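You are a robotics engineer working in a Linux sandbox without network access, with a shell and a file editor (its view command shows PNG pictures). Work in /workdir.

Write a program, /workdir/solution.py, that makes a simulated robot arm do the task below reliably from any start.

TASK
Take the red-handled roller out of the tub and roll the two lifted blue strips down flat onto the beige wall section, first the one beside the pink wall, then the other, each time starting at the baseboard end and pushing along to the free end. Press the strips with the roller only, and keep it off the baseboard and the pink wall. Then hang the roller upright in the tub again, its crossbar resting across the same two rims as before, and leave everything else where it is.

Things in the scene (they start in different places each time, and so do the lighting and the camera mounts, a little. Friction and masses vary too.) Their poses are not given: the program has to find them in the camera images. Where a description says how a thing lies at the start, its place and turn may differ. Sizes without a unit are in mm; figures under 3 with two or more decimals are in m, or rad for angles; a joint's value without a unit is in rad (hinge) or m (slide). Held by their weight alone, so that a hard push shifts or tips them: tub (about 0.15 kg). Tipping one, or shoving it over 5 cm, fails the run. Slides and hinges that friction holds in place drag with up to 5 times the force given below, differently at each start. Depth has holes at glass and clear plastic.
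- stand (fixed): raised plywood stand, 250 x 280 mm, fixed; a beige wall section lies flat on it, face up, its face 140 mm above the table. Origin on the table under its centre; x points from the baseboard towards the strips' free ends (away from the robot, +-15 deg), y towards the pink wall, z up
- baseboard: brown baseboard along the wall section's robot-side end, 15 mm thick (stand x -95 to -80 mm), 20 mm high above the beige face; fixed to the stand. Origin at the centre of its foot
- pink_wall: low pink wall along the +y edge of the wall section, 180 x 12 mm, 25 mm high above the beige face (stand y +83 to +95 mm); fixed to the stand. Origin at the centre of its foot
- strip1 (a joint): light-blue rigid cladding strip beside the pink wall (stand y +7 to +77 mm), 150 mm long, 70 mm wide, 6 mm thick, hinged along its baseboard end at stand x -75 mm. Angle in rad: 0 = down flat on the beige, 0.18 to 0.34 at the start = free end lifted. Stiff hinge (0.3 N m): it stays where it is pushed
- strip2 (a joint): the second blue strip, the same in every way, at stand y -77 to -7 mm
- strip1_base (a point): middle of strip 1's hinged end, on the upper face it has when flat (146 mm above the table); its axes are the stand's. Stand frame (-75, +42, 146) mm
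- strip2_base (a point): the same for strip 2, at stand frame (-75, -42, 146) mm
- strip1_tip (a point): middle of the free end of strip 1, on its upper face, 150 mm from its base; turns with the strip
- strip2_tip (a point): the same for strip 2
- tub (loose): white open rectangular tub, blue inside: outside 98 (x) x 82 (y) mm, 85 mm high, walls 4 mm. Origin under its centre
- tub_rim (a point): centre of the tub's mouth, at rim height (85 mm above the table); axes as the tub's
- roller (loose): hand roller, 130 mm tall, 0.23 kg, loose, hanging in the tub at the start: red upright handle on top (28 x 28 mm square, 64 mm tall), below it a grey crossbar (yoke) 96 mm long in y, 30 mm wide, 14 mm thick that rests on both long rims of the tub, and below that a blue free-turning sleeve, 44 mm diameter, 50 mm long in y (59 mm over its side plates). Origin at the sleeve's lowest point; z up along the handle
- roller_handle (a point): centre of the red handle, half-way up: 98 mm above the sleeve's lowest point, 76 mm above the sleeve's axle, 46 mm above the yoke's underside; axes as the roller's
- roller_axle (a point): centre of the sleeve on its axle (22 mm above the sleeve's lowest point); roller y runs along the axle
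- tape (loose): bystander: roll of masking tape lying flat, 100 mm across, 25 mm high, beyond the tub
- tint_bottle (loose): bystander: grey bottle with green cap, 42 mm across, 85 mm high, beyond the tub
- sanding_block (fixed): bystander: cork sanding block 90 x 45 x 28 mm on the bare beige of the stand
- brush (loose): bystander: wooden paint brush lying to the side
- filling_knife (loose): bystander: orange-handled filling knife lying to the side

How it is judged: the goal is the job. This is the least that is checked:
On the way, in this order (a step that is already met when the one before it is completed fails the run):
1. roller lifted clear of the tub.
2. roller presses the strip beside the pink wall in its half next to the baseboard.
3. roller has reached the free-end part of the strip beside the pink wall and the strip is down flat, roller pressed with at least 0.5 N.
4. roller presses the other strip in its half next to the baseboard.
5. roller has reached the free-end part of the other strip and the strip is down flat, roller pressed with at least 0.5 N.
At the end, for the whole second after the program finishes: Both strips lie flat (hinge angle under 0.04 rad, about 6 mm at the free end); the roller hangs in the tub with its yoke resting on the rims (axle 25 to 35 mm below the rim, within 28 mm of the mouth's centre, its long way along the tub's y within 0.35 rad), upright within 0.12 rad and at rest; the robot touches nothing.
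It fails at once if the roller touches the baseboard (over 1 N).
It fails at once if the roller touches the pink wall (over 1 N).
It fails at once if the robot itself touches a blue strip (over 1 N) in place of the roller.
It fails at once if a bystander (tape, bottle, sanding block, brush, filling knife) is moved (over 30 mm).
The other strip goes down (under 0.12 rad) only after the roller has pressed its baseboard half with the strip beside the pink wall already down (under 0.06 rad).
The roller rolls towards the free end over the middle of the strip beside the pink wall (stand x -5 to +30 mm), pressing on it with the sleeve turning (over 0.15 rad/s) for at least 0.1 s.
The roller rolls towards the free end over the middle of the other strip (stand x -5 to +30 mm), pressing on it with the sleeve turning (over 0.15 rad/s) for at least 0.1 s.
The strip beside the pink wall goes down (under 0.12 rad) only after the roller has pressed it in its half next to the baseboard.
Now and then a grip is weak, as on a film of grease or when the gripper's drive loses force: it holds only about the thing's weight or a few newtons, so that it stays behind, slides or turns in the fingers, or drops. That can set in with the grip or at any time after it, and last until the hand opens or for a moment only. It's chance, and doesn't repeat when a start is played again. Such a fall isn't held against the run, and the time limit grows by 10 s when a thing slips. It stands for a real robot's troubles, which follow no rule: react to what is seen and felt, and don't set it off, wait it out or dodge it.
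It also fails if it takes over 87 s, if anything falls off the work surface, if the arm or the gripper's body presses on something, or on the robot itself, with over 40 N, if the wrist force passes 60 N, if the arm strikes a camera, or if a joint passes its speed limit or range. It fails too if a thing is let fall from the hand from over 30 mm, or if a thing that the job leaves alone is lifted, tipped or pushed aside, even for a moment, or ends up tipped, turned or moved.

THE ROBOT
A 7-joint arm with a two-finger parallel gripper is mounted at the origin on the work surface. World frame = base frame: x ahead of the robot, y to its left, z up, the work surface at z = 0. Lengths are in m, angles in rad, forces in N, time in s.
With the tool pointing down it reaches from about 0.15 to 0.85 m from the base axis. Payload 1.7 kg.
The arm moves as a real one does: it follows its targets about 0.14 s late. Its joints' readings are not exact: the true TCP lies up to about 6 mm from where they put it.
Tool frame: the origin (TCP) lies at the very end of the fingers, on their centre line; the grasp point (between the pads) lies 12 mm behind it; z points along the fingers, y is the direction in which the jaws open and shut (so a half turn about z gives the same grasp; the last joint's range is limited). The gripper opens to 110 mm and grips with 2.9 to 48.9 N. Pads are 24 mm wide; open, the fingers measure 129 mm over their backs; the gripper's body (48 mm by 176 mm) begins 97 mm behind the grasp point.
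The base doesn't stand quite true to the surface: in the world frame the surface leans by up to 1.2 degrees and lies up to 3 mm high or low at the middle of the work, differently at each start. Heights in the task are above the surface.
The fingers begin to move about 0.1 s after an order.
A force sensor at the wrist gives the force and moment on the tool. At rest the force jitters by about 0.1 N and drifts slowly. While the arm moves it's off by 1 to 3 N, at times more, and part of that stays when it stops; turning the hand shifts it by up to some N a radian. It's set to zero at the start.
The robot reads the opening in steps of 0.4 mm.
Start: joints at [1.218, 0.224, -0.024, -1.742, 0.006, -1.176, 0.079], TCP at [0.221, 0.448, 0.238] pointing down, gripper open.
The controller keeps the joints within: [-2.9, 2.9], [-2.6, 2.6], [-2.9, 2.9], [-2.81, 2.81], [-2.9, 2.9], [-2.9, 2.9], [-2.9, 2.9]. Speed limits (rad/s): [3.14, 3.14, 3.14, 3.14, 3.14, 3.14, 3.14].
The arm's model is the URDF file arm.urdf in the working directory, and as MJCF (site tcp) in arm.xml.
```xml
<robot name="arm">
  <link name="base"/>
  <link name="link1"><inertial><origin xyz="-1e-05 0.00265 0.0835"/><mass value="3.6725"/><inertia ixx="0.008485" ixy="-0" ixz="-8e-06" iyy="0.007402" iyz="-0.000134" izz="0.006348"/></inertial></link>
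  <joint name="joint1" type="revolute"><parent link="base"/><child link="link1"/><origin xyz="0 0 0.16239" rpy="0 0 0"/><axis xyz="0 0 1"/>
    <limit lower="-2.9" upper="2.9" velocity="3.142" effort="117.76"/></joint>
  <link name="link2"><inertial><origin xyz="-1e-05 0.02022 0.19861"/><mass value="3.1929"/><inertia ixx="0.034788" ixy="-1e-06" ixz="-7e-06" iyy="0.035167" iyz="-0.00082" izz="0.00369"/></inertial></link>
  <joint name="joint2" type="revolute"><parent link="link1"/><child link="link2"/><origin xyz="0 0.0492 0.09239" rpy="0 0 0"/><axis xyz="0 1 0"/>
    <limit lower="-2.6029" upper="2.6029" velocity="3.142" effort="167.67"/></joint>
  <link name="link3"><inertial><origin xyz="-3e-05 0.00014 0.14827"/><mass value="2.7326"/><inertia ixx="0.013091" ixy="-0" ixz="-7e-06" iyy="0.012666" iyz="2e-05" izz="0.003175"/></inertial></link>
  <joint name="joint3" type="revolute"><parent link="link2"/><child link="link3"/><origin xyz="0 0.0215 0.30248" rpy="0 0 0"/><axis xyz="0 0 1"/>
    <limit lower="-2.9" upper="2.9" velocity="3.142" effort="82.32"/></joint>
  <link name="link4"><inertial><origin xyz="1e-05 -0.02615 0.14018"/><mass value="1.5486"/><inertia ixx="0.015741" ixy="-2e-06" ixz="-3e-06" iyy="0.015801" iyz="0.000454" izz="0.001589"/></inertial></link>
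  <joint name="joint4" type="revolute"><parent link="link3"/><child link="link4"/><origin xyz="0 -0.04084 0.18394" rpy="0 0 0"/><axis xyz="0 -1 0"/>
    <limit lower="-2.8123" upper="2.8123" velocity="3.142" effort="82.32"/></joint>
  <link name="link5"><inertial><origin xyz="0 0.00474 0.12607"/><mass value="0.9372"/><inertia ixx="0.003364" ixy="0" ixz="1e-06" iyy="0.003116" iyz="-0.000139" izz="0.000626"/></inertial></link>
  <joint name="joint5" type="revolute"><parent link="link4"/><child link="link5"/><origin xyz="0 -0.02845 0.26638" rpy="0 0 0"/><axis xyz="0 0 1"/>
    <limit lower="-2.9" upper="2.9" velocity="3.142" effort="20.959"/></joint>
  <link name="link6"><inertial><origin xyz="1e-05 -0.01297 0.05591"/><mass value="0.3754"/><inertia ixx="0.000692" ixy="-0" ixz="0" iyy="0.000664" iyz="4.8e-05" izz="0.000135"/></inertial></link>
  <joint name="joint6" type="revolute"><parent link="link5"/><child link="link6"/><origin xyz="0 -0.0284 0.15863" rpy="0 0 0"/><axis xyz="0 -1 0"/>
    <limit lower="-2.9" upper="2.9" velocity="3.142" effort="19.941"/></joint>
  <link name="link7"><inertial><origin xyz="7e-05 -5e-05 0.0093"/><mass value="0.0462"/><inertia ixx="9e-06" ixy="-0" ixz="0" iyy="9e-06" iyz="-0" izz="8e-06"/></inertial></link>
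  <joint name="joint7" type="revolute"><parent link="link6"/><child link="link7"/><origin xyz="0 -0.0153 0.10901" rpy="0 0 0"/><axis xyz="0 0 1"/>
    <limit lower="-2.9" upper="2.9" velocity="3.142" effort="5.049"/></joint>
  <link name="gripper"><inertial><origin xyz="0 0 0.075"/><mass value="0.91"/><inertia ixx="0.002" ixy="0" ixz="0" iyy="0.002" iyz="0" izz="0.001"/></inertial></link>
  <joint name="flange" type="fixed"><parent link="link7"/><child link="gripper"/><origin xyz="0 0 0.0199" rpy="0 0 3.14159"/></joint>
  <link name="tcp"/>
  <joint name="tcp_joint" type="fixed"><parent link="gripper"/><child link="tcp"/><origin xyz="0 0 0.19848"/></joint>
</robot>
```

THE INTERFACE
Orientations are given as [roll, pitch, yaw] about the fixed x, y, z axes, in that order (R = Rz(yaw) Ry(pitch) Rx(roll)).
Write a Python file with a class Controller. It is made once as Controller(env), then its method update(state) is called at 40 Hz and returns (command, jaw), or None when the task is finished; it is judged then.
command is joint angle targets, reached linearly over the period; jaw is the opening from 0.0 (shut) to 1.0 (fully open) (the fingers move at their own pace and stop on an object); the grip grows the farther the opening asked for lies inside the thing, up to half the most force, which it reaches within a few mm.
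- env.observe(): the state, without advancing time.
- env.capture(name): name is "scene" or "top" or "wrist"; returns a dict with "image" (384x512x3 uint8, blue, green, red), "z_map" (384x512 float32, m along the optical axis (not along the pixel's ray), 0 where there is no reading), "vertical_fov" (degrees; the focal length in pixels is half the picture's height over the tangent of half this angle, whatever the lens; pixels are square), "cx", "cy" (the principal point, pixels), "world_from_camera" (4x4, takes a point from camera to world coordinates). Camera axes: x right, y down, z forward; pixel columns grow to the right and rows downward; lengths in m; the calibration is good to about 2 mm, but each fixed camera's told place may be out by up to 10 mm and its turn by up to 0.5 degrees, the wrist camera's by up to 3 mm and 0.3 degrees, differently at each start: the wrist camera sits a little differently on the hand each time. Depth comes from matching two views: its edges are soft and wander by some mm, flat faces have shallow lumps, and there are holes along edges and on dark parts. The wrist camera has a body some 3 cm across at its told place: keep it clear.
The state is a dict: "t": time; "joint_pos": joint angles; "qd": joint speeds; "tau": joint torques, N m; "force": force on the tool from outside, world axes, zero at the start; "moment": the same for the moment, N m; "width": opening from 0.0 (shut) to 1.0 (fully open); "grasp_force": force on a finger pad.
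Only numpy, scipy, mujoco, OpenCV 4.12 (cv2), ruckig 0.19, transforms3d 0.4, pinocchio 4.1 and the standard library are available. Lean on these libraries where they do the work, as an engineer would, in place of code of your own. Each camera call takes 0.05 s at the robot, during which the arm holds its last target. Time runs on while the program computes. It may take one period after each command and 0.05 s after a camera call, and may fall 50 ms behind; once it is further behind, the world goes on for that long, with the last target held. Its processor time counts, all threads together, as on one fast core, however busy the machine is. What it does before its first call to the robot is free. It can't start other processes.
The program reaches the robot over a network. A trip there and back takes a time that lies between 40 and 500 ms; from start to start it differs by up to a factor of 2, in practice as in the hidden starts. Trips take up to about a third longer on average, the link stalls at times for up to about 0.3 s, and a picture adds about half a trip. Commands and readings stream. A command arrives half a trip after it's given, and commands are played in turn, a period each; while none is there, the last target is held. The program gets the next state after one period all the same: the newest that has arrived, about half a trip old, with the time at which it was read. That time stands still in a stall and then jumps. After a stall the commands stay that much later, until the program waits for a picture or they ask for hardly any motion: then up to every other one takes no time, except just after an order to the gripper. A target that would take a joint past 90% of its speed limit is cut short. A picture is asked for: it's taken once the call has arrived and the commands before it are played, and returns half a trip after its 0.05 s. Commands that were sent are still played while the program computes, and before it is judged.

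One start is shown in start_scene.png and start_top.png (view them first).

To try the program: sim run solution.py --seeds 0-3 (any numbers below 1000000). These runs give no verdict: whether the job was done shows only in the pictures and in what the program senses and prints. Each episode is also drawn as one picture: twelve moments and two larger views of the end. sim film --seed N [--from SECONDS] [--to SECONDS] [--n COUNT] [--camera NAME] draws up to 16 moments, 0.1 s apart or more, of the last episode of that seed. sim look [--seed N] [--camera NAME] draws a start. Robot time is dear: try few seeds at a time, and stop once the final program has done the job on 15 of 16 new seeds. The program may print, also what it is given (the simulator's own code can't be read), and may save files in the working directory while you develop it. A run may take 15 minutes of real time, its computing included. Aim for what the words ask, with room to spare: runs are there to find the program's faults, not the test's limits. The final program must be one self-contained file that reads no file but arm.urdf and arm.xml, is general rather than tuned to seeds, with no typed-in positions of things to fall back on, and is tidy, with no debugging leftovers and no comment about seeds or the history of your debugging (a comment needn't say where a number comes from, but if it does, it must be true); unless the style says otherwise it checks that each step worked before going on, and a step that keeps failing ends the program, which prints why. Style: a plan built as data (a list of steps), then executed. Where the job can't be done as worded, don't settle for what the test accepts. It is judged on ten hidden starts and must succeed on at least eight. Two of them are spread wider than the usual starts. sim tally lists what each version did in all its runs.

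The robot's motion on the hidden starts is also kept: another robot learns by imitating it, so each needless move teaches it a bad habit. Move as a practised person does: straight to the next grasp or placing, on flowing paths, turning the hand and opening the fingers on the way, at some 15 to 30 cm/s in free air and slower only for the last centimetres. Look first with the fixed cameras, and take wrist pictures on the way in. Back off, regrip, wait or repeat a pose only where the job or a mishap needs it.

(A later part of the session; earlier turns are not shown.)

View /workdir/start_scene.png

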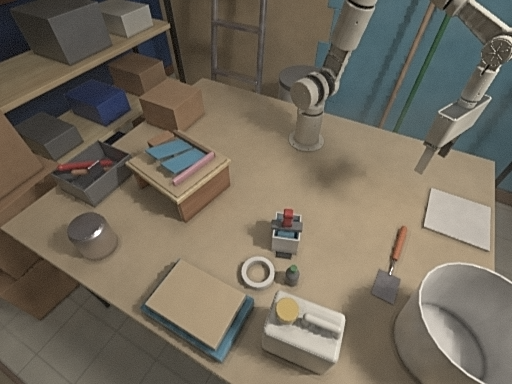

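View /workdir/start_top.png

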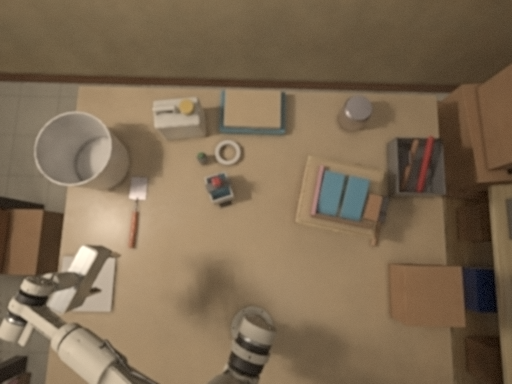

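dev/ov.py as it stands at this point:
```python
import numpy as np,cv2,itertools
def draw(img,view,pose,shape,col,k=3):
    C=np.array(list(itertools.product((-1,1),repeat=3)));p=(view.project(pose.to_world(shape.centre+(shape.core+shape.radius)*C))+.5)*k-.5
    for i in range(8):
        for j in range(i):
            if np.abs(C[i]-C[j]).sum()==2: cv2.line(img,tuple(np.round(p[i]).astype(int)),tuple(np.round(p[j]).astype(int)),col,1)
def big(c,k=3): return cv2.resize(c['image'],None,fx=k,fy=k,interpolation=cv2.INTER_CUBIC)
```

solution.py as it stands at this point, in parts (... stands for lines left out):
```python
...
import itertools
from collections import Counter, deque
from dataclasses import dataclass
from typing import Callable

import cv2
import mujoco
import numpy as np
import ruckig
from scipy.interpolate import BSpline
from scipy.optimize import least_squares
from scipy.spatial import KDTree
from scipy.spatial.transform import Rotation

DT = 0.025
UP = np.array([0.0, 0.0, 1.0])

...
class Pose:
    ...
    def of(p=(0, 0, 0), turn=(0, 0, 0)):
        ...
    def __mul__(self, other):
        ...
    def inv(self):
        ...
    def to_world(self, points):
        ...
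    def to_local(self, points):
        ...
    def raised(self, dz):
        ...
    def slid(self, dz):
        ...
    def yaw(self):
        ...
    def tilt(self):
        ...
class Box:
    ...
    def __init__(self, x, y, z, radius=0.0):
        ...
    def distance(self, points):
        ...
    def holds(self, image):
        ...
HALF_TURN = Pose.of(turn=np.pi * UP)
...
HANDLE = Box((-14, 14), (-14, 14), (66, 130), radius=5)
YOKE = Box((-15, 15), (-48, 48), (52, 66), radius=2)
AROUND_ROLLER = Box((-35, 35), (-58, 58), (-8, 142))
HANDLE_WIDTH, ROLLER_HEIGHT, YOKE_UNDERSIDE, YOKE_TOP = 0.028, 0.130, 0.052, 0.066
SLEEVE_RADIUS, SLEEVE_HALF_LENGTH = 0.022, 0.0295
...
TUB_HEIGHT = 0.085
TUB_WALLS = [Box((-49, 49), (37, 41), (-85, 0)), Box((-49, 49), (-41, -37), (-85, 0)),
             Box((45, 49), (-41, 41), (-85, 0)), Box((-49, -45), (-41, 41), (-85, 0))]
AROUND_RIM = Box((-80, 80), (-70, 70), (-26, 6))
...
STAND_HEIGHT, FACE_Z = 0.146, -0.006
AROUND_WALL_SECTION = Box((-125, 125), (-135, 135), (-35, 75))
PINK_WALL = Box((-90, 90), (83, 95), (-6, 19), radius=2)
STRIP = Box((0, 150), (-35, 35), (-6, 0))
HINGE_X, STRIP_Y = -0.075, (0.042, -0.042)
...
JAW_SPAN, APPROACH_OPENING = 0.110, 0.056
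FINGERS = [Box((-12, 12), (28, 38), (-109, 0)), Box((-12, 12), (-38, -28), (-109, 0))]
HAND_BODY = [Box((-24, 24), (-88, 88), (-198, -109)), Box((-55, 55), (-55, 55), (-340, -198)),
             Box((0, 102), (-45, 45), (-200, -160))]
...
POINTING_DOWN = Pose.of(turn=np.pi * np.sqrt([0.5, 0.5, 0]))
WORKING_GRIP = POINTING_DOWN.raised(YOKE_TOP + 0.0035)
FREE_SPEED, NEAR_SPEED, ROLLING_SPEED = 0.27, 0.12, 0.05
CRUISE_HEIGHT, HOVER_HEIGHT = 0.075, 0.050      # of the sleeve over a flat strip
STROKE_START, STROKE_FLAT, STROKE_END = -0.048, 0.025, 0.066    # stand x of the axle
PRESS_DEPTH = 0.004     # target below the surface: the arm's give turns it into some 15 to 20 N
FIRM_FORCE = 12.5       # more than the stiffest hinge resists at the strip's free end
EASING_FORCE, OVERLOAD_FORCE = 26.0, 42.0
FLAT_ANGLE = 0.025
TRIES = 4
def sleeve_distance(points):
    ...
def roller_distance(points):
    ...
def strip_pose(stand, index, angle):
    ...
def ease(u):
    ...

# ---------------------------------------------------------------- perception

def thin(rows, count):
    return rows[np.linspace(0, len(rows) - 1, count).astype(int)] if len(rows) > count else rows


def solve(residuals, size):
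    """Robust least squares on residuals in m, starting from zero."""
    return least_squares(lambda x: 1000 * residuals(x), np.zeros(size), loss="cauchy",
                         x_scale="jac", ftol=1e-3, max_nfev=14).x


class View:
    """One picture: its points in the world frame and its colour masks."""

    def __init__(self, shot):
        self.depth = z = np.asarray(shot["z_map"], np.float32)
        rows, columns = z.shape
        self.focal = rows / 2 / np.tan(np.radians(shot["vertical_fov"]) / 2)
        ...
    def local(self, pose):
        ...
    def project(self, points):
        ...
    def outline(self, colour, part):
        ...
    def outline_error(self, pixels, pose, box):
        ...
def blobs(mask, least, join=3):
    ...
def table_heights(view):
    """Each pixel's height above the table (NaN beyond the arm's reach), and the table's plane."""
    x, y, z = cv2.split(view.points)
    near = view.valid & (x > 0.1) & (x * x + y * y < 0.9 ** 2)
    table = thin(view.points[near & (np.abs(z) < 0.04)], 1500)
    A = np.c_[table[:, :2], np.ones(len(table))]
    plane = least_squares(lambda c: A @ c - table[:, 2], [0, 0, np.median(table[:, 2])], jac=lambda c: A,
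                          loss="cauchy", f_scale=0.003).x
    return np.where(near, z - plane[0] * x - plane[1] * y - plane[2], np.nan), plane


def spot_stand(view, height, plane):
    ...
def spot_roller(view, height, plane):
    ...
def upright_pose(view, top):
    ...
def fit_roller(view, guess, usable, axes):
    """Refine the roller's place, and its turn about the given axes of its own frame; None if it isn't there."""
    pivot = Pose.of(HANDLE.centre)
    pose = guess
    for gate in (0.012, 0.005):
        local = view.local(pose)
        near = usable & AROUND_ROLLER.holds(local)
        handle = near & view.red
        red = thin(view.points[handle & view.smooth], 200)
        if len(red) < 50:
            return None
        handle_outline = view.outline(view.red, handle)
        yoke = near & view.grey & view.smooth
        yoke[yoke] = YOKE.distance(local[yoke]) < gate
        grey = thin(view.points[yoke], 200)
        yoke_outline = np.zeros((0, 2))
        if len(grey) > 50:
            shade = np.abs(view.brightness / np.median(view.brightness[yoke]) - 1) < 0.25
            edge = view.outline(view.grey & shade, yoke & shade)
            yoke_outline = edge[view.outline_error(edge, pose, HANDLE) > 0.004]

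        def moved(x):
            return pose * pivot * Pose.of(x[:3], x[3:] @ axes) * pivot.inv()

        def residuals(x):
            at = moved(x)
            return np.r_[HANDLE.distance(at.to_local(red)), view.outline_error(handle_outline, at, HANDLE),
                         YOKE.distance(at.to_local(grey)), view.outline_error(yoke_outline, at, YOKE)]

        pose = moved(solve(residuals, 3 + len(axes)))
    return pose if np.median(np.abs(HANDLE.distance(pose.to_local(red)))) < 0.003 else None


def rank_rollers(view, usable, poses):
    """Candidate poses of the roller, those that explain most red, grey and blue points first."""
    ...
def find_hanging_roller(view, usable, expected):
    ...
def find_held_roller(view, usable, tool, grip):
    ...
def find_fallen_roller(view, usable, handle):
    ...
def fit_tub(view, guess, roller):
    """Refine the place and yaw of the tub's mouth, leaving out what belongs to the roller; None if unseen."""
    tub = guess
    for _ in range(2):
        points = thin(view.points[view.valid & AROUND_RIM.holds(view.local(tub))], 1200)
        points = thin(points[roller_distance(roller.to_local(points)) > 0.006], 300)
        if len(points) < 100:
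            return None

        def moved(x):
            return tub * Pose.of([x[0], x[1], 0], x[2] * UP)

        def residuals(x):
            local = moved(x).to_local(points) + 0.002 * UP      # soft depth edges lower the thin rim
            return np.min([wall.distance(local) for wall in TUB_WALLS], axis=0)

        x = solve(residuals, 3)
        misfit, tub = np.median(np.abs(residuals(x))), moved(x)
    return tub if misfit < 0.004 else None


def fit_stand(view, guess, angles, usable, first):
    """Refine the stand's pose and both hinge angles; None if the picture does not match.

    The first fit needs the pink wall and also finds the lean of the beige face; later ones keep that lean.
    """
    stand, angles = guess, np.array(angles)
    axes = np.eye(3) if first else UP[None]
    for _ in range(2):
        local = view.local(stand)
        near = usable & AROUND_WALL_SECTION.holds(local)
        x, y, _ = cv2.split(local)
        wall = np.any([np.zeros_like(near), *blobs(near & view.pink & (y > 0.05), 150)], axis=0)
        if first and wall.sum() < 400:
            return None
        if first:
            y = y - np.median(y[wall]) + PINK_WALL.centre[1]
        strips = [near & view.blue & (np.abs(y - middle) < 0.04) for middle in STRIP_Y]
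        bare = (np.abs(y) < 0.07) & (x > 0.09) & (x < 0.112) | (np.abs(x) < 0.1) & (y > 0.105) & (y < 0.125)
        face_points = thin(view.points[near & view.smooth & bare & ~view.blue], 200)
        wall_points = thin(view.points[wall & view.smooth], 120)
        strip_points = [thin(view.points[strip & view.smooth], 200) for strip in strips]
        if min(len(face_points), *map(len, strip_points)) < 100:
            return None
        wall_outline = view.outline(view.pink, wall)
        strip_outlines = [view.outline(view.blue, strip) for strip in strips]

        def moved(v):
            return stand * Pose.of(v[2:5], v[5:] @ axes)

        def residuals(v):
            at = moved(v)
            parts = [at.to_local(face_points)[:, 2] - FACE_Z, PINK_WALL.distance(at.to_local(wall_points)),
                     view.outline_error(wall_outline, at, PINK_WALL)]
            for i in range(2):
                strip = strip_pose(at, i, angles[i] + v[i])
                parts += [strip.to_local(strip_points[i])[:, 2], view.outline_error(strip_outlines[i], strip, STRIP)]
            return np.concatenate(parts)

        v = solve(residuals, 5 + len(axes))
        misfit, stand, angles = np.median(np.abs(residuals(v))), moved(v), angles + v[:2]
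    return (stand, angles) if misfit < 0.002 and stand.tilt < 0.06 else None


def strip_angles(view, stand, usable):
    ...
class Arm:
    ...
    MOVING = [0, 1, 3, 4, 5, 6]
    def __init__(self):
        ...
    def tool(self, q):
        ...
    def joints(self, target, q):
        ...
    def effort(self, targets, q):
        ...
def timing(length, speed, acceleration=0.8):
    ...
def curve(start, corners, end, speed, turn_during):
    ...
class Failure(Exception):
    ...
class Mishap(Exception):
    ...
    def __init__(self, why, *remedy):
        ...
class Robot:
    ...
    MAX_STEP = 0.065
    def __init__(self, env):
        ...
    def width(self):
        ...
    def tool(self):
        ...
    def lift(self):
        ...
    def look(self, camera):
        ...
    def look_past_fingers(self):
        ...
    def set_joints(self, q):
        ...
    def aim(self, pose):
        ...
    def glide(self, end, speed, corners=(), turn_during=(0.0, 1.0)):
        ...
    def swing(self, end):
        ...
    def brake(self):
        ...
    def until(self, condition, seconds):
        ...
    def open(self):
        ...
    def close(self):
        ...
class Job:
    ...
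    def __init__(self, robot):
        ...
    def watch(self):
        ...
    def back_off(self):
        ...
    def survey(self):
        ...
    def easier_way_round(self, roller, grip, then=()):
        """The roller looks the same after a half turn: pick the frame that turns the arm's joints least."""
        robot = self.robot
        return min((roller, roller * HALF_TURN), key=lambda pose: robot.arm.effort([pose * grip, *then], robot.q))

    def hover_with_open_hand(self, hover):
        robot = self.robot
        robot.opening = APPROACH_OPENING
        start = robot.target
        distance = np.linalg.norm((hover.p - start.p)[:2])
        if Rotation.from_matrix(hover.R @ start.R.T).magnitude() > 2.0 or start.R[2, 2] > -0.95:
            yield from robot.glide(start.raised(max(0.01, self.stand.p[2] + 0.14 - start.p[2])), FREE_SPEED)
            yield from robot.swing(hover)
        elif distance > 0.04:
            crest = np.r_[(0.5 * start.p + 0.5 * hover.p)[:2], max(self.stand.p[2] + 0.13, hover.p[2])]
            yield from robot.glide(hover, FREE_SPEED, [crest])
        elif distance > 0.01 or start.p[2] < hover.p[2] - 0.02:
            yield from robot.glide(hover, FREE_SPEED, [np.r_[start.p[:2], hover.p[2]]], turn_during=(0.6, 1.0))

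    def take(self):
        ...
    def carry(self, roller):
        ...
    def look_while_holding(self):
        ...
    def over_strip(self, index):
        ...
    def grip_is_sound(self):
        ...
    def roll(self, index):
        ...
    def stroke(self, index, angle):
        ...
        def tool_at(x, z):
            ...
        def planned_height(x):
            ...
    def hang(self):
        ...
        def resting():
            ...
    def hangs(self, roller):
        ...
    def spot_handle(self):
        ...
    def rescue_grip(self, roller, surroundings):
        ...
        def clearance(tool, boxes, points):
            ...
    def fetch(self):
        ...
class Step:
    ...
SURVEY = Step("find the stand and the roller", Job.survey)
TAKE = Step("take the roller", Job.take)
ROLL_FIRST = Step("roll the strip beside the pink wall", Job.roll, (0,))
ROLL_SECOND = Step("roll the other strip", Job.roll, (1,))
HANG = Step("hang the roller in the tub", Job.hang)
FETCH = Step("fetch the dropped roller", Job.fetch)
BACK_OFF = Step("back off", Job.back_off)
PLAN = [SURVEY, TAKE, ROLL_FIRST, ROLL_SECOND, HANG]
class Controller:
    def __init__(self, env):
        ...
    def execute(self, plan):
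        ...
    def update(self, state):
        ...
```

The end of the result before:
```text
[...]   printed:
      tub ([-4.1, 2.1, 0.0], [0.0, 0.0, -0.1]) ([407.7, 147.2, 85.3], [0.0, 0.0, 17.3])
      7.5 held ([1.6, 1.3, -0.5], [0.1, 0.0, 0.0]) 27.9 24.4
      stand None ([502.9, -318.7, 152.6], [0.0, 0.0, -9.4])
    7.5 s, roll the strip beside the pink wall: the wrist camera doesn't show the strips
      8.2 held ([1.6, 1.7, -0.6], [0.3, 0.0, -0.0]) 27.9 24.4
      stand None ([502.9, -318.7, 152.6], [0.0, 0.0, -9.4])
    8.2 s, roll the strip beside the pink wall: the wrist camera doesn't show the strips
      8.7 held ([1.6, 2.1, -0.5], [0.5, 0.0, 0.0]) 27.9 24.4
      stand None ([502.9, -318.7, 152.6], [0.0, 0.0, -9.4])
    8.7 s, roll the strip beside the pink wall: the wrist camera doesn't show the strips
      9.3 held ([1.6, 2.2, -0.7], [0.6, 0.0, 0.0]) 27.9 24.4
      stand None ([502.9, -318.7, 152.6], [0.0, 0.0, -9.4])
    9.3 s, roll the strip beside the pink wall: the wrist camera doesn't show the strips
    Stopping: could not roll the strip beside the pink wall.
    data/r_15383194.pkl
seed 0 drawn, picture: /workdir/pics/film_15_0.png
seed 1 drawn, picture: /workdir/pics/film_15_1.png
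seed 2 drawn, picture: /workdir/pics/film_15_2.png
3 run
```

```bash
cd /workdir; cat > dev/t3.py <<'E'
import pickle,glob,time,sys
sys.path.insert(0,'.')
import solution as S_
from solution import *
from ov import *
np.set_printoptions(precision=3,suppress=True)
def s(p): return None if p is None else (np.round(p.p*1000,1).tolist(),np.degrees(Rotation.from_matrix(p.R).as_euler('xyz')).round(1).tolist())
A=Arm();rows=[]
_ls=S_.least_squares
def ls(*a,**k):
    r=_ls(*a,**k)
    if len(r.x)>=6 and V: print('    ',r.nfev,r.status,round(r.cost),np.median(np.abs(r.fun)).round(2),r.x)
    return r
S_.least_squares=ls
for f in sorted(glob.glob('data/r_*.pkl'))[-3:]:
    V=0;d=pickle.load(open(f,'rb'));sh=d['shots'];print(f,[(n,round(st['t'],1)) for n,st,c in sh])
    mount=A.tool(sh[0][1]['joint_pos']).inv()*View(sh[0][2]).camera
    v=View(sh[1][2]);St=spot_stand(v,*table_heights(v));row=[];first=True
    for n,st,c in [x for x in sh[2:] if x[1]['grasp_force']>5][:2]:
        v=View(c);tool=v.camera*mount.inv();x,y,z=cv2.split(v.local(tool));us=v.valid&~((abs(x)<.018)&(abs(y)>.012)&(z<.004)|(z<-.09))
        V=0;R=find_held_roller(v,us,tool,WORKING_GRIP);us&=~AROUND_ROLLER.holds(v.local(R));V=1
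        t=time.time();o=fit_stand(v,St,strip_angles(v,St,us),us,first);print(o and (s(o[0]),o[1]),time.time()-t)
        b=big(c,2)
        if o:
            St,an=o;first=False;draw(b,v,St,PINK_WALL,(0,255,0),2);[draw(b,v,strip_pose(St,i,an[i]),STRIP,(0,255,255),2) for i in(0,1)]
        row.append(b[:640,300:])
    rows.append(np.hstack(row))
cv2.imwrite('pics/a.png',np.vstack(rows))
E
python dev/t3.py
```

View /workdir/pics/film_15_0.png

View /workdir/pics/a.png

```text
data/r_15383194.pkl [('wrist', 0.2), ('top', 0.6), ('wrist', 2.8), ('wrist', 7.5), ('wrist', 8.2), ('wrist', 8.7), ('wrist', 9.3)]
     14 0 1863 6.51 [0. 0. 0. 0. 0. 0. 0. 0.]
     14 0 1863 6.51 [0. 0. 0. 0. 0. 0. 0. 0.]
None 0.04547619819641113
     4 2 1891 6.56 [ 0.    -0.    -0.    -0.    -0.    -0.002 -0.001 -0.003]
     14 0 1890 6.56 [0. 0. 0. 0. 0. 0. 0. 0.]
None 0.04929614067077637
data/r_15391124.pkl [('wrist', 0.2), ('top', 0.5), ('wrist', 4.6), ('wrist', 10.6), ('wrist', 15.5), ('wrist', 21.3), ('wrist', 24.1)]
     14 0 984 1.47 [-0.     0.    -0.    -0.001 -0.    -0.     0.003  0.003]
     14 0 969 1.5 [ 0.  0. -0. -0. -0. -0.  0.  0.]
(([545.7, 274.9, 151.7], [-0.0, 0.2, -9.6]), array([0.299, 0.296])) 0.07099771499633789
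     10 2 293 0.64 [ 0.016  0.001 -0.004 -0.003 -0.002 -0.037]
     3 2 293 0.63 [ 0.001 -0.001  0.    -0.     0.     0.   ]
(([541.1, 272.5, 150.1], [-0.0, 0.2, -11.8]), array([0.003, 0.293])) 0.061719655990600586
data/r_15391140.pkl [('wrist', 0.2), ('top', 0.4), ('wrist', 2.7), ('wrist', 7.1), ('wrist', 12.0), ('wrist', 18.2), ('wrist', 21.1)]
     12 2 904 0.92 [-0.022 -0.024 -0.    -0.005  0.005  0.002  0.025 -0.055]
     2 2 899 0.87 [ 0.     0.    -0.    -0.    -0.    -0.001  0.    -0.   ]
(([449.4, -276.8, 147.0], [0.0, 1.5, 10.3]), array([0.312, 0.269])) 0.07663750648498535
     14 0 1110 1.18 [ 0.     0.001  0.002 -0.003 -0.    -0.028]
     14 0 1061 1.13 [-0.    -0.    -0.    -0.    -0.    -0.001]
(([452.2, -279.4, 146.9], [0.0, 1.5, 8.6]), array([-0.002,  0.267])) 0.05587172508239746
```

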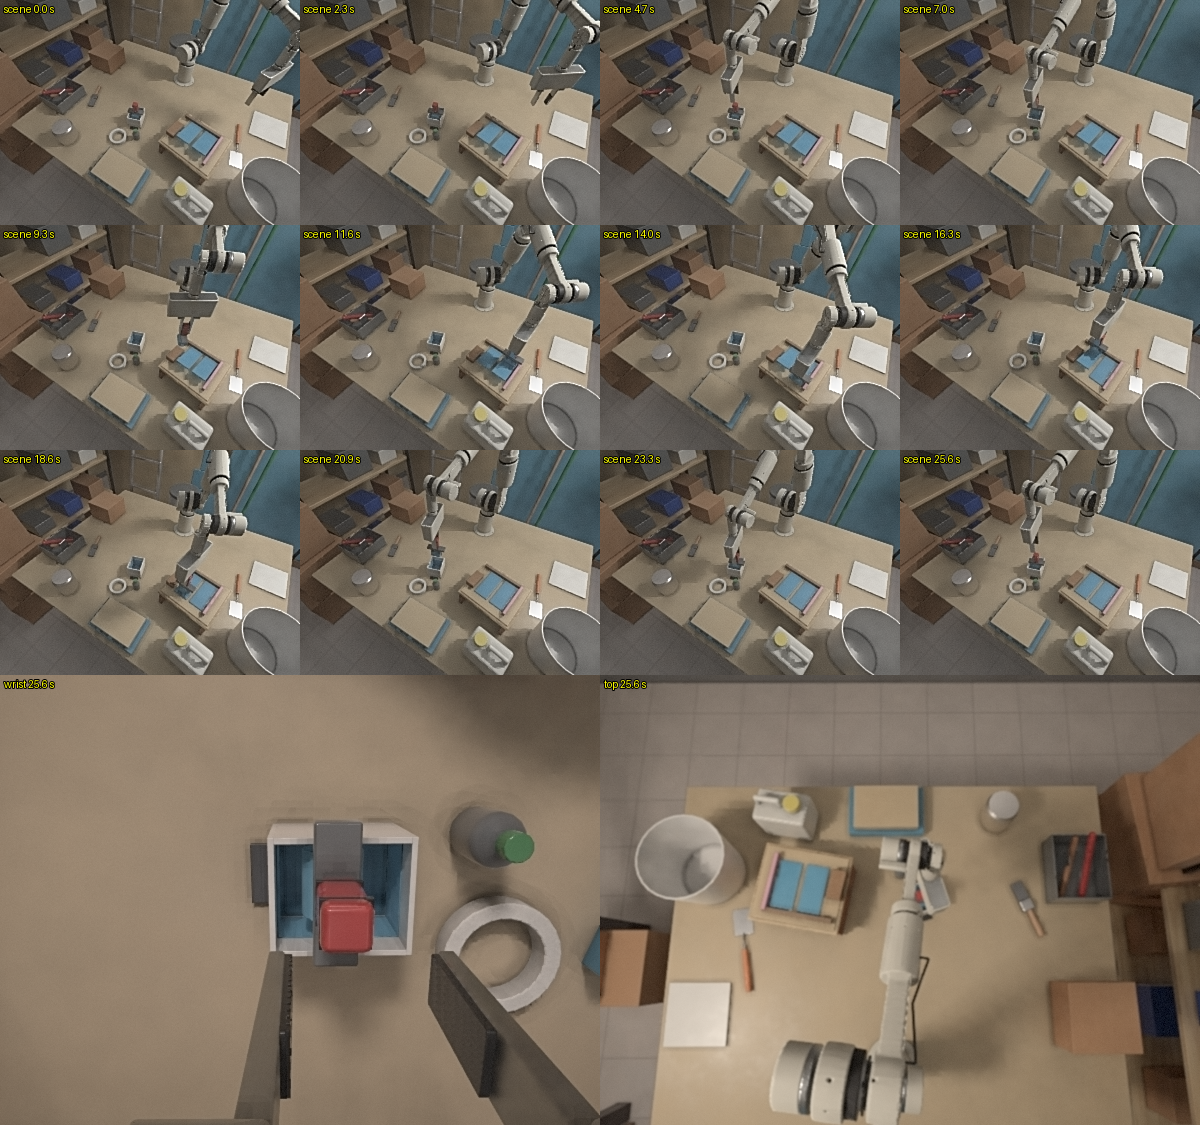

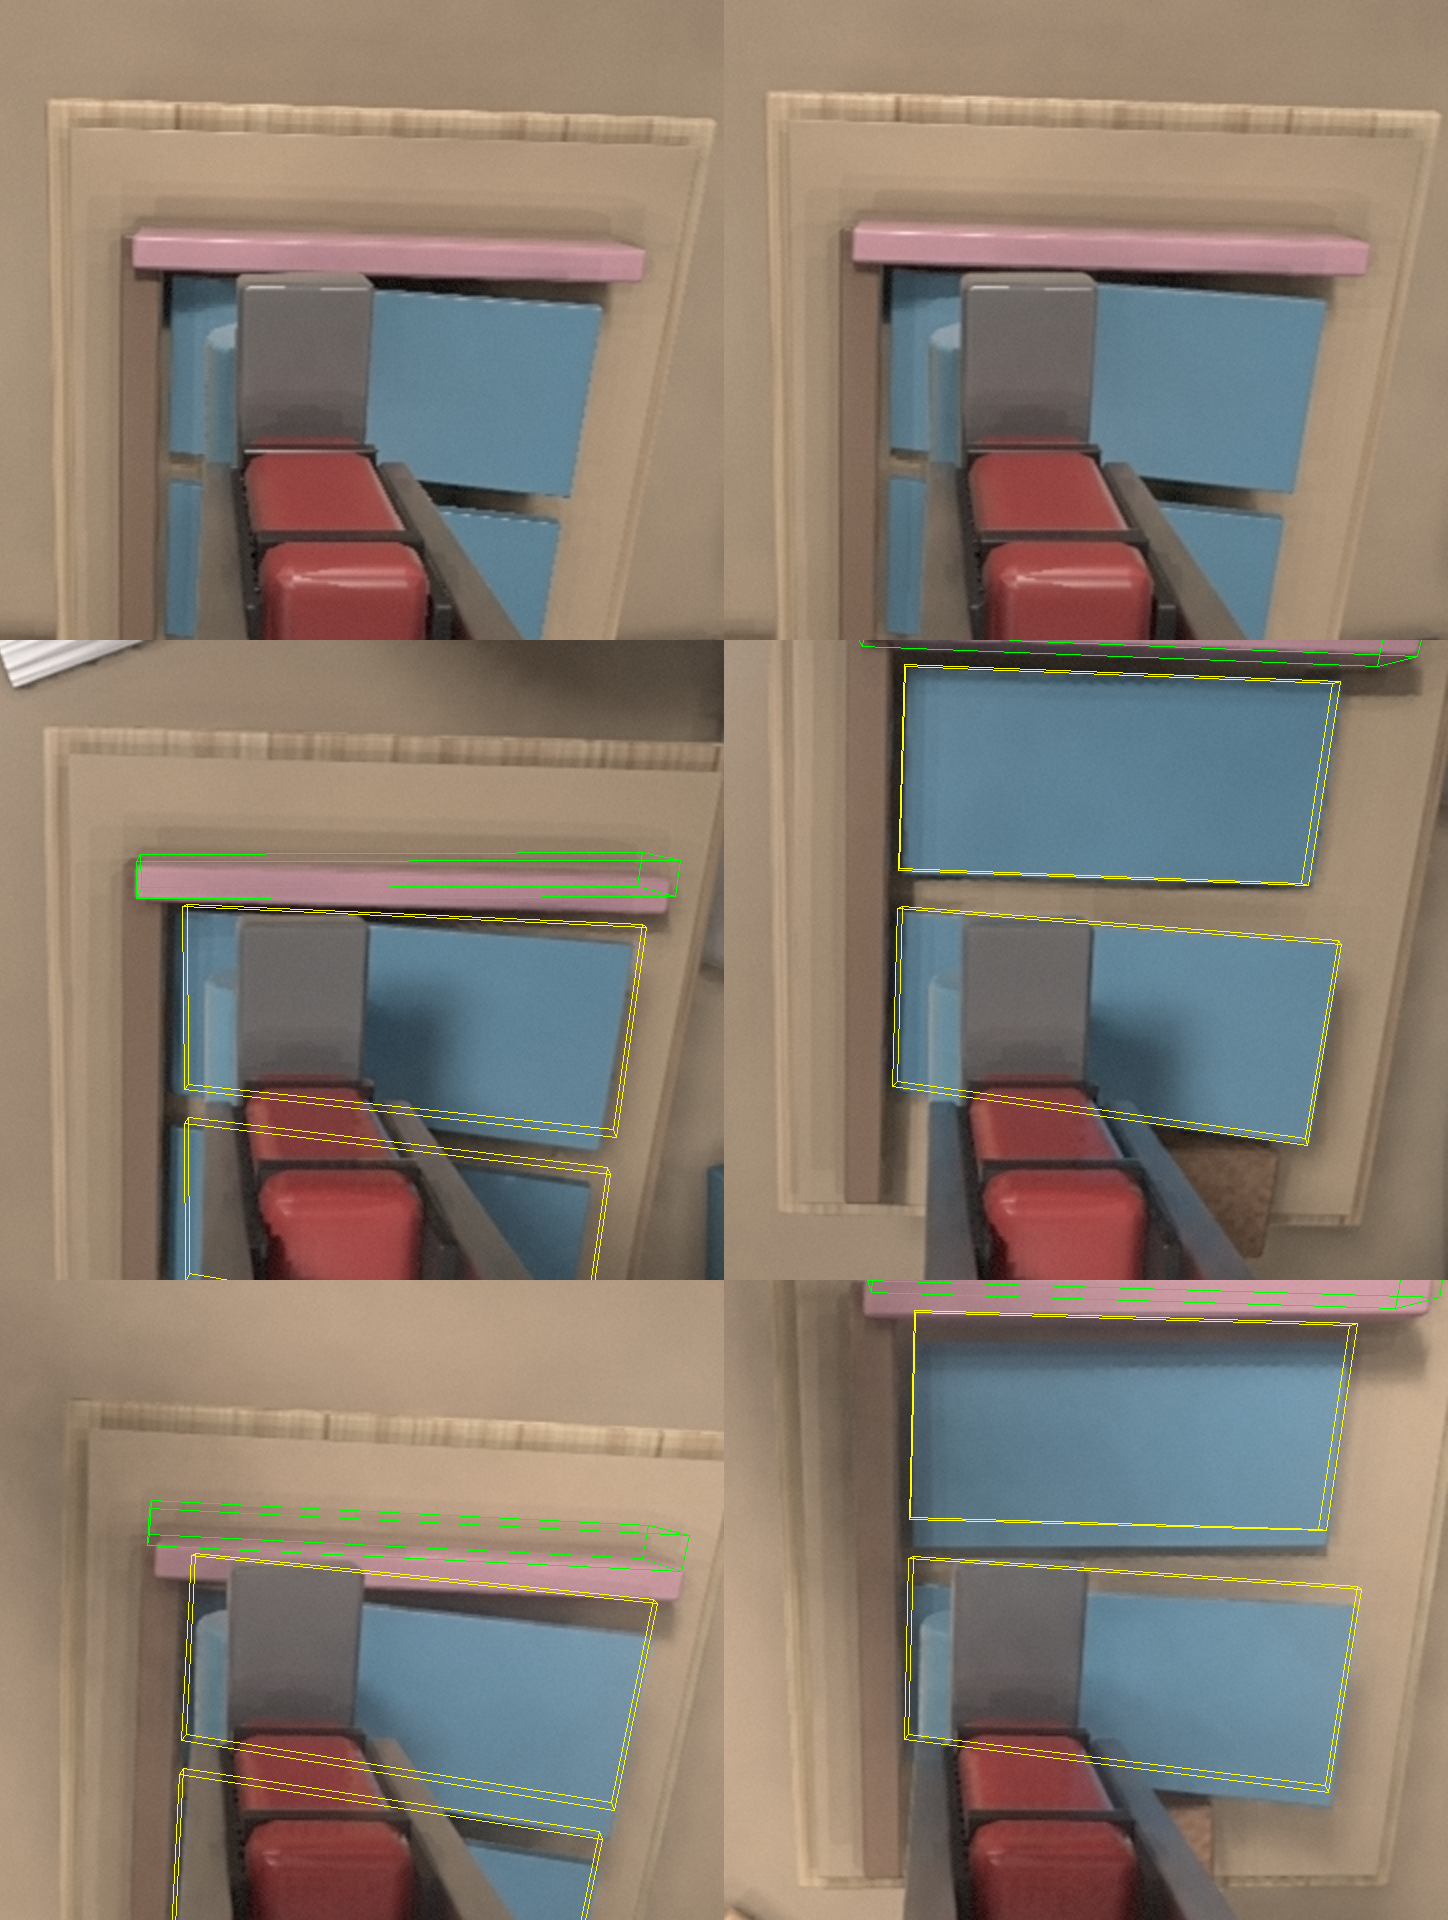

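```bash
cd /workdir; python - <<'E'
s=open('solution.py').read()
a=s.index('def solve(');b=s.index('class View')
s=s[:a]+'''def solve(residuals, size, tolerances):
    """Reweighted least squares from zero: one step for each tolerance (mm), beyond which points count less."""
    x = np.zeros(size)
    for tolerance in tolerances:
        errors, jacobian = residuals(x), approx_fprime(x, residuals, 1e-5)
        weighted = jacobian.T / (1 + (1000 * errors / tolerance) ** 2)
        x = x - np.linalg.solve(weighted @ jacobian + 1e-3 * np.eye(size), weighted @ errors)
    return x


'''+s[b:]
s=s.replace('import least_squares','import approx_fprime')
s=s.replace('''    A = np.c_[table[:, :2], np.ones(len(table))]
    plane = least_squares(lambda c: A @ c - table[:, 2], [0, 0, np.median(table[:, 2])], jac=lambda c: A,
                          loss="cauchy", f_scale=0.003).x
''','''    plane = solve(lambda c: table[:, :2] @ c[:2] + c[2] - table[:, 2], 3, (30, 10, 5, 3, 3))
''')
s=s.replace('TRIES = 4\n','TRIES = 4\nROUGH_FIT, FINE_FIT = (20, 10, 6, 4, 3), (2, 1.5, 1, 1)\n')
s=s.replace('for gate in (0.012, 0.005):','for gate, tolerances in ((0.012, ROUGH_FIT[2:]), (0.005, FINE_FIT)):').replace('solve(residuals, 3 + len(axes))','solve(residuals, 3 + len(axes), tolerances)')
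s=s.replace('''    tub = guess
    for _ in range(2):''','''    tub = guess
    for tolerances in (ROUGH_FIT, FINE_FIT):''').replace('solve(residuals, 3)','solve(residuals, 3, tolerances)')
s=s.replace('''    for _ in range(2):
        local = view.local(stand)''','''    for tolerances in (ROUGH_FIT, FINE_FIT):
        local = view.local(stand)''').replace('solve(residuals, 5 + len(axes))','solve(residuals, 5 + len(axes), tolerances)')
s=s.replace('''        misfit, stand, angles = np.median(np.abs(residuals(v))), moved(v), angles + v[:2]
    return (stand, angles) if misfit < 0.002 and''','''        misfit, stand, angles = np.percentile(np.abs(residuals(v)), 85), moved(v), angles + v[:2]
    return (stand, angles) if misfit < 0.003 and''')
s=s.replace('''        return min((roller, roller * HALF_TURN), key=lambda pose: robot.arm.effort([pose * grip, *then], robot.q))
''','''
        def cost(pose):
            tools = [robot.target, pose * grip, *then]
            return sum(map(Pose.angle_to, tools, tools[1:])) + 0.3 * robot.arm.effort(tools[1:], robot.q)

        return min((roller, roller * HALF_TURN), key=cost)
''').replace("pick the frame that turns the arm's joints least","pick the frame that turns the hand least")
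s=s.replace('''    @property
    def yaw(''','''    def angle_to(self, other):
        return Rotation.from_matrix(self.R.T @ other.R).magnitude()

    @property
    def yaw(''').replace('Rotation.from_matrix(hover.R @ start.R.T).magnitude()','start.angle_to(hover)')
open('solution.py','w').write(s)
s=open('dev/t3.py').read()
a=s.index('_ls=');b=s.index('for f in')
s=s[:a]+'''_ls=S_.solve
def ls(f,n,t):
    x=_ls(f,n,t)
    if V: print('    ',np.percentile(np.abs(f(x))*1000,[50,85,95]),x)
    return x
S_.solve=ls
'''+s[b:]
s=s.replace("V=0;R=find_held_roller(v,us,tool,WORKING_GRIP);","V=1;R=find_held_roller(v,us,tool,WORKING_GRIP);print(s(WORKING_GRIP*tool.inv()*R));").replace("b=big(c,2)","b=big(c,2);draw(b,v,R,HANDLE,(0,255,0),2);draw(b,v,R,YOKE,(255,0,255),2)")
open('dev/t3.py','w').write(s)
E
python dev/t3.py; python - <<'E'
import pickle,numpy as np,sys
sys.path.insert(0,'/workdir');from solution import *
np.set_printoptions(precision=1,suppress=True)
d=pickle.load(open('data/r_15391124.pkl','rb'));A=Arm()
for st,q,j in d['log'][::3]:
    if 5.5<st['t']<9: print(round(st['t'],2),A.tool(st['joint_pos']).p*1000,st['force'],round(st['width']*110,1),round(st['grasp_force'],1))
E
```

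View /workdir/pics/a.png

```text
data/r_15383194.pkl [('wrist', 0.2), ('top', 0.6), ('wrist', 2.8), ('wrist', 7.5), ('wrist', 8.2), ('wrist', 8.7), ('wrist', 9.3)]
     [0.509 1.248 2.014] [ 0.002  0.001 -0.    -0.001]
     [0.438 1.298 2.102] [-0.     0.    -0.     0.002]
([1.6, 1.1, -0.5], [0.1, 0.0, 0.0])
     [0.584 1.178 1.707] [ 0.102  0.097 -0.008 -0.007 -0.013  0.014  0.005 -0.026]
     [0.56  1.144 1.647] [-0.002 -0.002 -0.    -0.     0.    -0.001 -0.003  0.001]
(([493.4, -324.5, 139.3], [0.7, 0.2, -10.9]), array([0.225, 0.179])) 0.06220531463623047
     [0.585 1.241 2.205] [ 0.002  0.001 -0.     0.001]
     [0.479 1.356 2.491] [-0.     0.    -0.     0.004]
([1.6, 1.5, -0.5], [0.3, 0.0, -0.0])
     [0.547 1.115 1.704] [-0.002 -0.001 -0.     0.     0.    -0.001]
     [0.545 1.13  1.704] [ 0.    -0.    -0.    -0.    -0.     0.001]
(([493.4, -324.3, 139.4], [0.7, 0.2, -10.9]), array([0.226, 0.179])) 0.051579952239990234
data/r_15391124.pkl [('wrist', 0.2), ('top', 0.5), ('wrist', 4.6), ('wrist', 10.6), ('wrist', 15.5), ('wrist', 21.3), ('wrist', 24.1)]
     [0.519 1.242 2.429] [ 0.002  0.    -0.    -0.012]
     [0.465 1.237 2.675] [-0.  0. -0.  0.]
([1.8, -0.8, -5.3], [-0.7, 0.0, -0.0])
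     [0.484 1.087 1.691] [-0.003 -0.003 -0.005 -0.006 -0.001  0.004  0.007 -0.028]
     [0.471 1.084 1.733] [-0.     0.001 -0.     0.     0.     0.     0.002  0.   ]
(([539.8, 271.5, 150.9], [0.2, 0.5, -11.4]), array([0.295, 0.294])) 0.08807873725891113
     [0.479 1.272 3.083] [ 0.002  0.001 -0.    -0.011]
     [0.431 1.302 3.051] [-0.     0.    -0.     0.001]
([1.8, -0.3, -5.2], [-0.6, 0.0, -0.0])
     [0.594 1.26  1.653] [ 0.005  0.008  0.001  0.001 -0.001 -0.005]
     [0.588 1.256 1.657] [ 0.001  0.    -0.     0.    -0.    -0.001]
(([541.1, 272.5, 150.3], [0.2, 0.5, -11.8]), array([0.   , 0.295])) 0.049173831939697266
data/r_15391140.pkl [('wrist', 0.2), ('top', 0.4), ('wrist', 2.7), ('wrist', 7.1), ('wrist', 12.0), ('wrist', 18.2), ('wrist', 21.1)]
     [0.676 1.318 1.941] [-0.     0.    -0.    -0.025]
     [0.669 1.273 2.077] [-0.     0.    -0.     0.001]
([-0.4, -2.1, -0.4], [-1.4, 0.0, 0.0])
     [0.519 1.169 1.706] [-0.022 -0.025 -0.001 -0.016  0.005  0.     0.025 -0.053]
     [0.47  1.143 1.716] [-0.001 -0.    -0.    -0.     0.    -0.002  0.001  0.003]
(([451.6, -288.6, 147.3], [-0.1, 1.5, 10.5]), array([0.309, 0.266])) 0.06203293800354004
     [0.544 1.196 2.681] [-0.     0.001 -0.001 -0.006]
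     [0.448 1.244 2.807] [-0.     0.    -0.     0.003]
([-0.5, 0.5, -0.9], [-0.2, 0.0, 0.0])
     [0.617 1.288 1.877] [ 0.003  0.005  0.002  0.    -0.    -0.006]
     [0.588 1.296 1.909] [ 0.001  0.001 -0.    -0.    -0.    -0.001]
(([453.7, -287.9, 146.8], [-0.1, 1.5, 10.1]), array([0.001, 0.269])) 0.04971170425415039
5.58 [507.6 -99.1 135.7] [ 0.3 -3.7  0.5] 56.2 0.0
5.65 [507.5 -99.1 124.3] [ 0.2 -3.7  0.2] 56.2 0.0
5.72 [507.2 -99.1 114.5] [ 1.2 -4.3  0. ] 56.2 0.0
5.8 [507.1 -99.  108. ] [ 0.8 -3.8 -0.5] 56.2 0.0
5.88 [507.3 -99.1 104.9] [ 0.8 -3.9 -0.1] 56.2 0.0
5.95 [507.9 -99.1 104. ] [ 0.9 -3.8 -0. ] 55.4 0.0
6.03 [508.2 -99.2 104. ] [ 0.7 -3.6  0.1] 47.1 0.0
6.1 [508.3 -99.2 103.9] [ 0.7 -3.6  0. ] 36.1 0.0
6.17 [508.5 -99.2 103.9] [ 0.4 -4.   2.9] 27.9 24.3
6.25 [508.5 -99.2 103.9] [ 0.2 -3.9  2.8] 27.9 24.3
6.33 [508.5 -99.2 103.9] [ 0.3 -4.   2.8] 27.9 24.3
6.4 [508.5 -99.2 103.9] [ 0.2 -4.   2.7] 27.9 24.3
6.47 [508.5 -99.2 103.9] [ 0.3 -3.8  2.8] 27.9 24.3
6.55 [508.3 -99.2 103.9] [ 1.5 -4.   0.4] 27.9 21.5
6.62 [506.5 -98.9 104.5] [ 0.3 -3.7 -2.3] 27.9 21.3
6.7 [505.8 -98.8 108.1] [ 1.2 -3.7 -2.2] 27.9 21.3
6.78 [506.2 -98.8 115.2] [ 0.3 -4.  -3.6] 27.9 24.4
6.85 [507.  -98.7 125. ] [ 1.4 -3.8 -2.5] 27.9 24.5
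6.92 [507.6 -98.8 136.4] [-0.  -3.5 -2.1] 27.9 24.4
7.0 [507.8 -98.9 148.2] [ 0.6 -3.7 -2.5] 27.9 24.4
7.08 [507.9 -98.9 160.1] [ 0.6 -3.7 -2.2] 27.9 24.5
7.15 [507.9 -98.9 172. ] [ 1.  -3.2 -1.8] 27.9 24.4
7.22 [507.9 -99.  183.9] [ 0.7 -3.5 -2.8] 27.9 24.5
7.3 [507.9 -99.  195.8] [ 0.5 -3.8 -3. ] 27.9 24.4
7.38 [507.8 -99.  207.7] [ 0.9 -3.9 -2.8] 27.9 24.4
7.45 [507.8 -98.  219.5] [ 0.3 -3.4 -2.7] 27.9 24.4
7.53 [507.8 -94.9 230.9] [ 0.8 -3.8 -2.6] 27.9 24.5
7.6 [507.8 -89.7 241.4] [ 0.7 -4.  -2.9] 27.9 24.4
7.67 [507.9 -82.5 250.7] [-0.1 -4.1 -2.6] 27.9 24.4
7.75 [507.9 -73.6 258.7] [ 0.  -3.8 -2.1] 27.9 24.5
7.83 [507.9 -63.6 265.3] [ 1.  -3.3 -2.8] 27.9 24.5
7.9 [507.9 -52.9 270.9] [ 0.8 -2.9 -1.9] 27.9 24.4
7.97 [507.9 -41.8 275.5] [ 0.3 -3.8 -2.7] 27.9 24.4
8.05 [507.8 -30.5 279.5] [ 0.6 -3.2 -3.2] 27.9 24.4
8.12 [507.7 -19.  282.8] [ 0.3 -3.4 -2.1] 27.9 24.4
8.2 [507.6  -7.4 285.5] [ 0.2 -2.9 -2.3] 27.9 24.4
8.28 [507.5   4.3 287.9] [ 1.5 -3.3 -2.6] 27.9 24.4
8.35 [507.4  16.1 289.8] [ 0.5 -4.2 -2. ] 27.9 24.4
8.43 [507.3  27.9 291.4] [ 1.3 -3.4 -2.1] 27.9 24.4
8.5 [507.2  39.7 293.1] [ 1.4 -2.7 -2.6] 27.9 24.4
8.57 [507.1  51.5 294.7] [ 1.8 -2.9 -3.5] 27.9 24.4
8.65 [507.   63.4 295.7] [ 1.5 -4.3 -3.5] 27.9 24.4
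8.72 [506.9  75.3 296.4] [ 2.6 -2.1 -1.8] 27.9 24.4
8.8 [506.9  87.2 296.8] [ 2.2 -1.6 -3.1] 27.9 24.4
8.88 [506.8  99.1 297. ] [ 1.2 -1.8 -3.6] 27.9 24.4
8.95 [506.7 111.  297.2] [ 0.  -2.5 -3.2] 27.9 24.4
```

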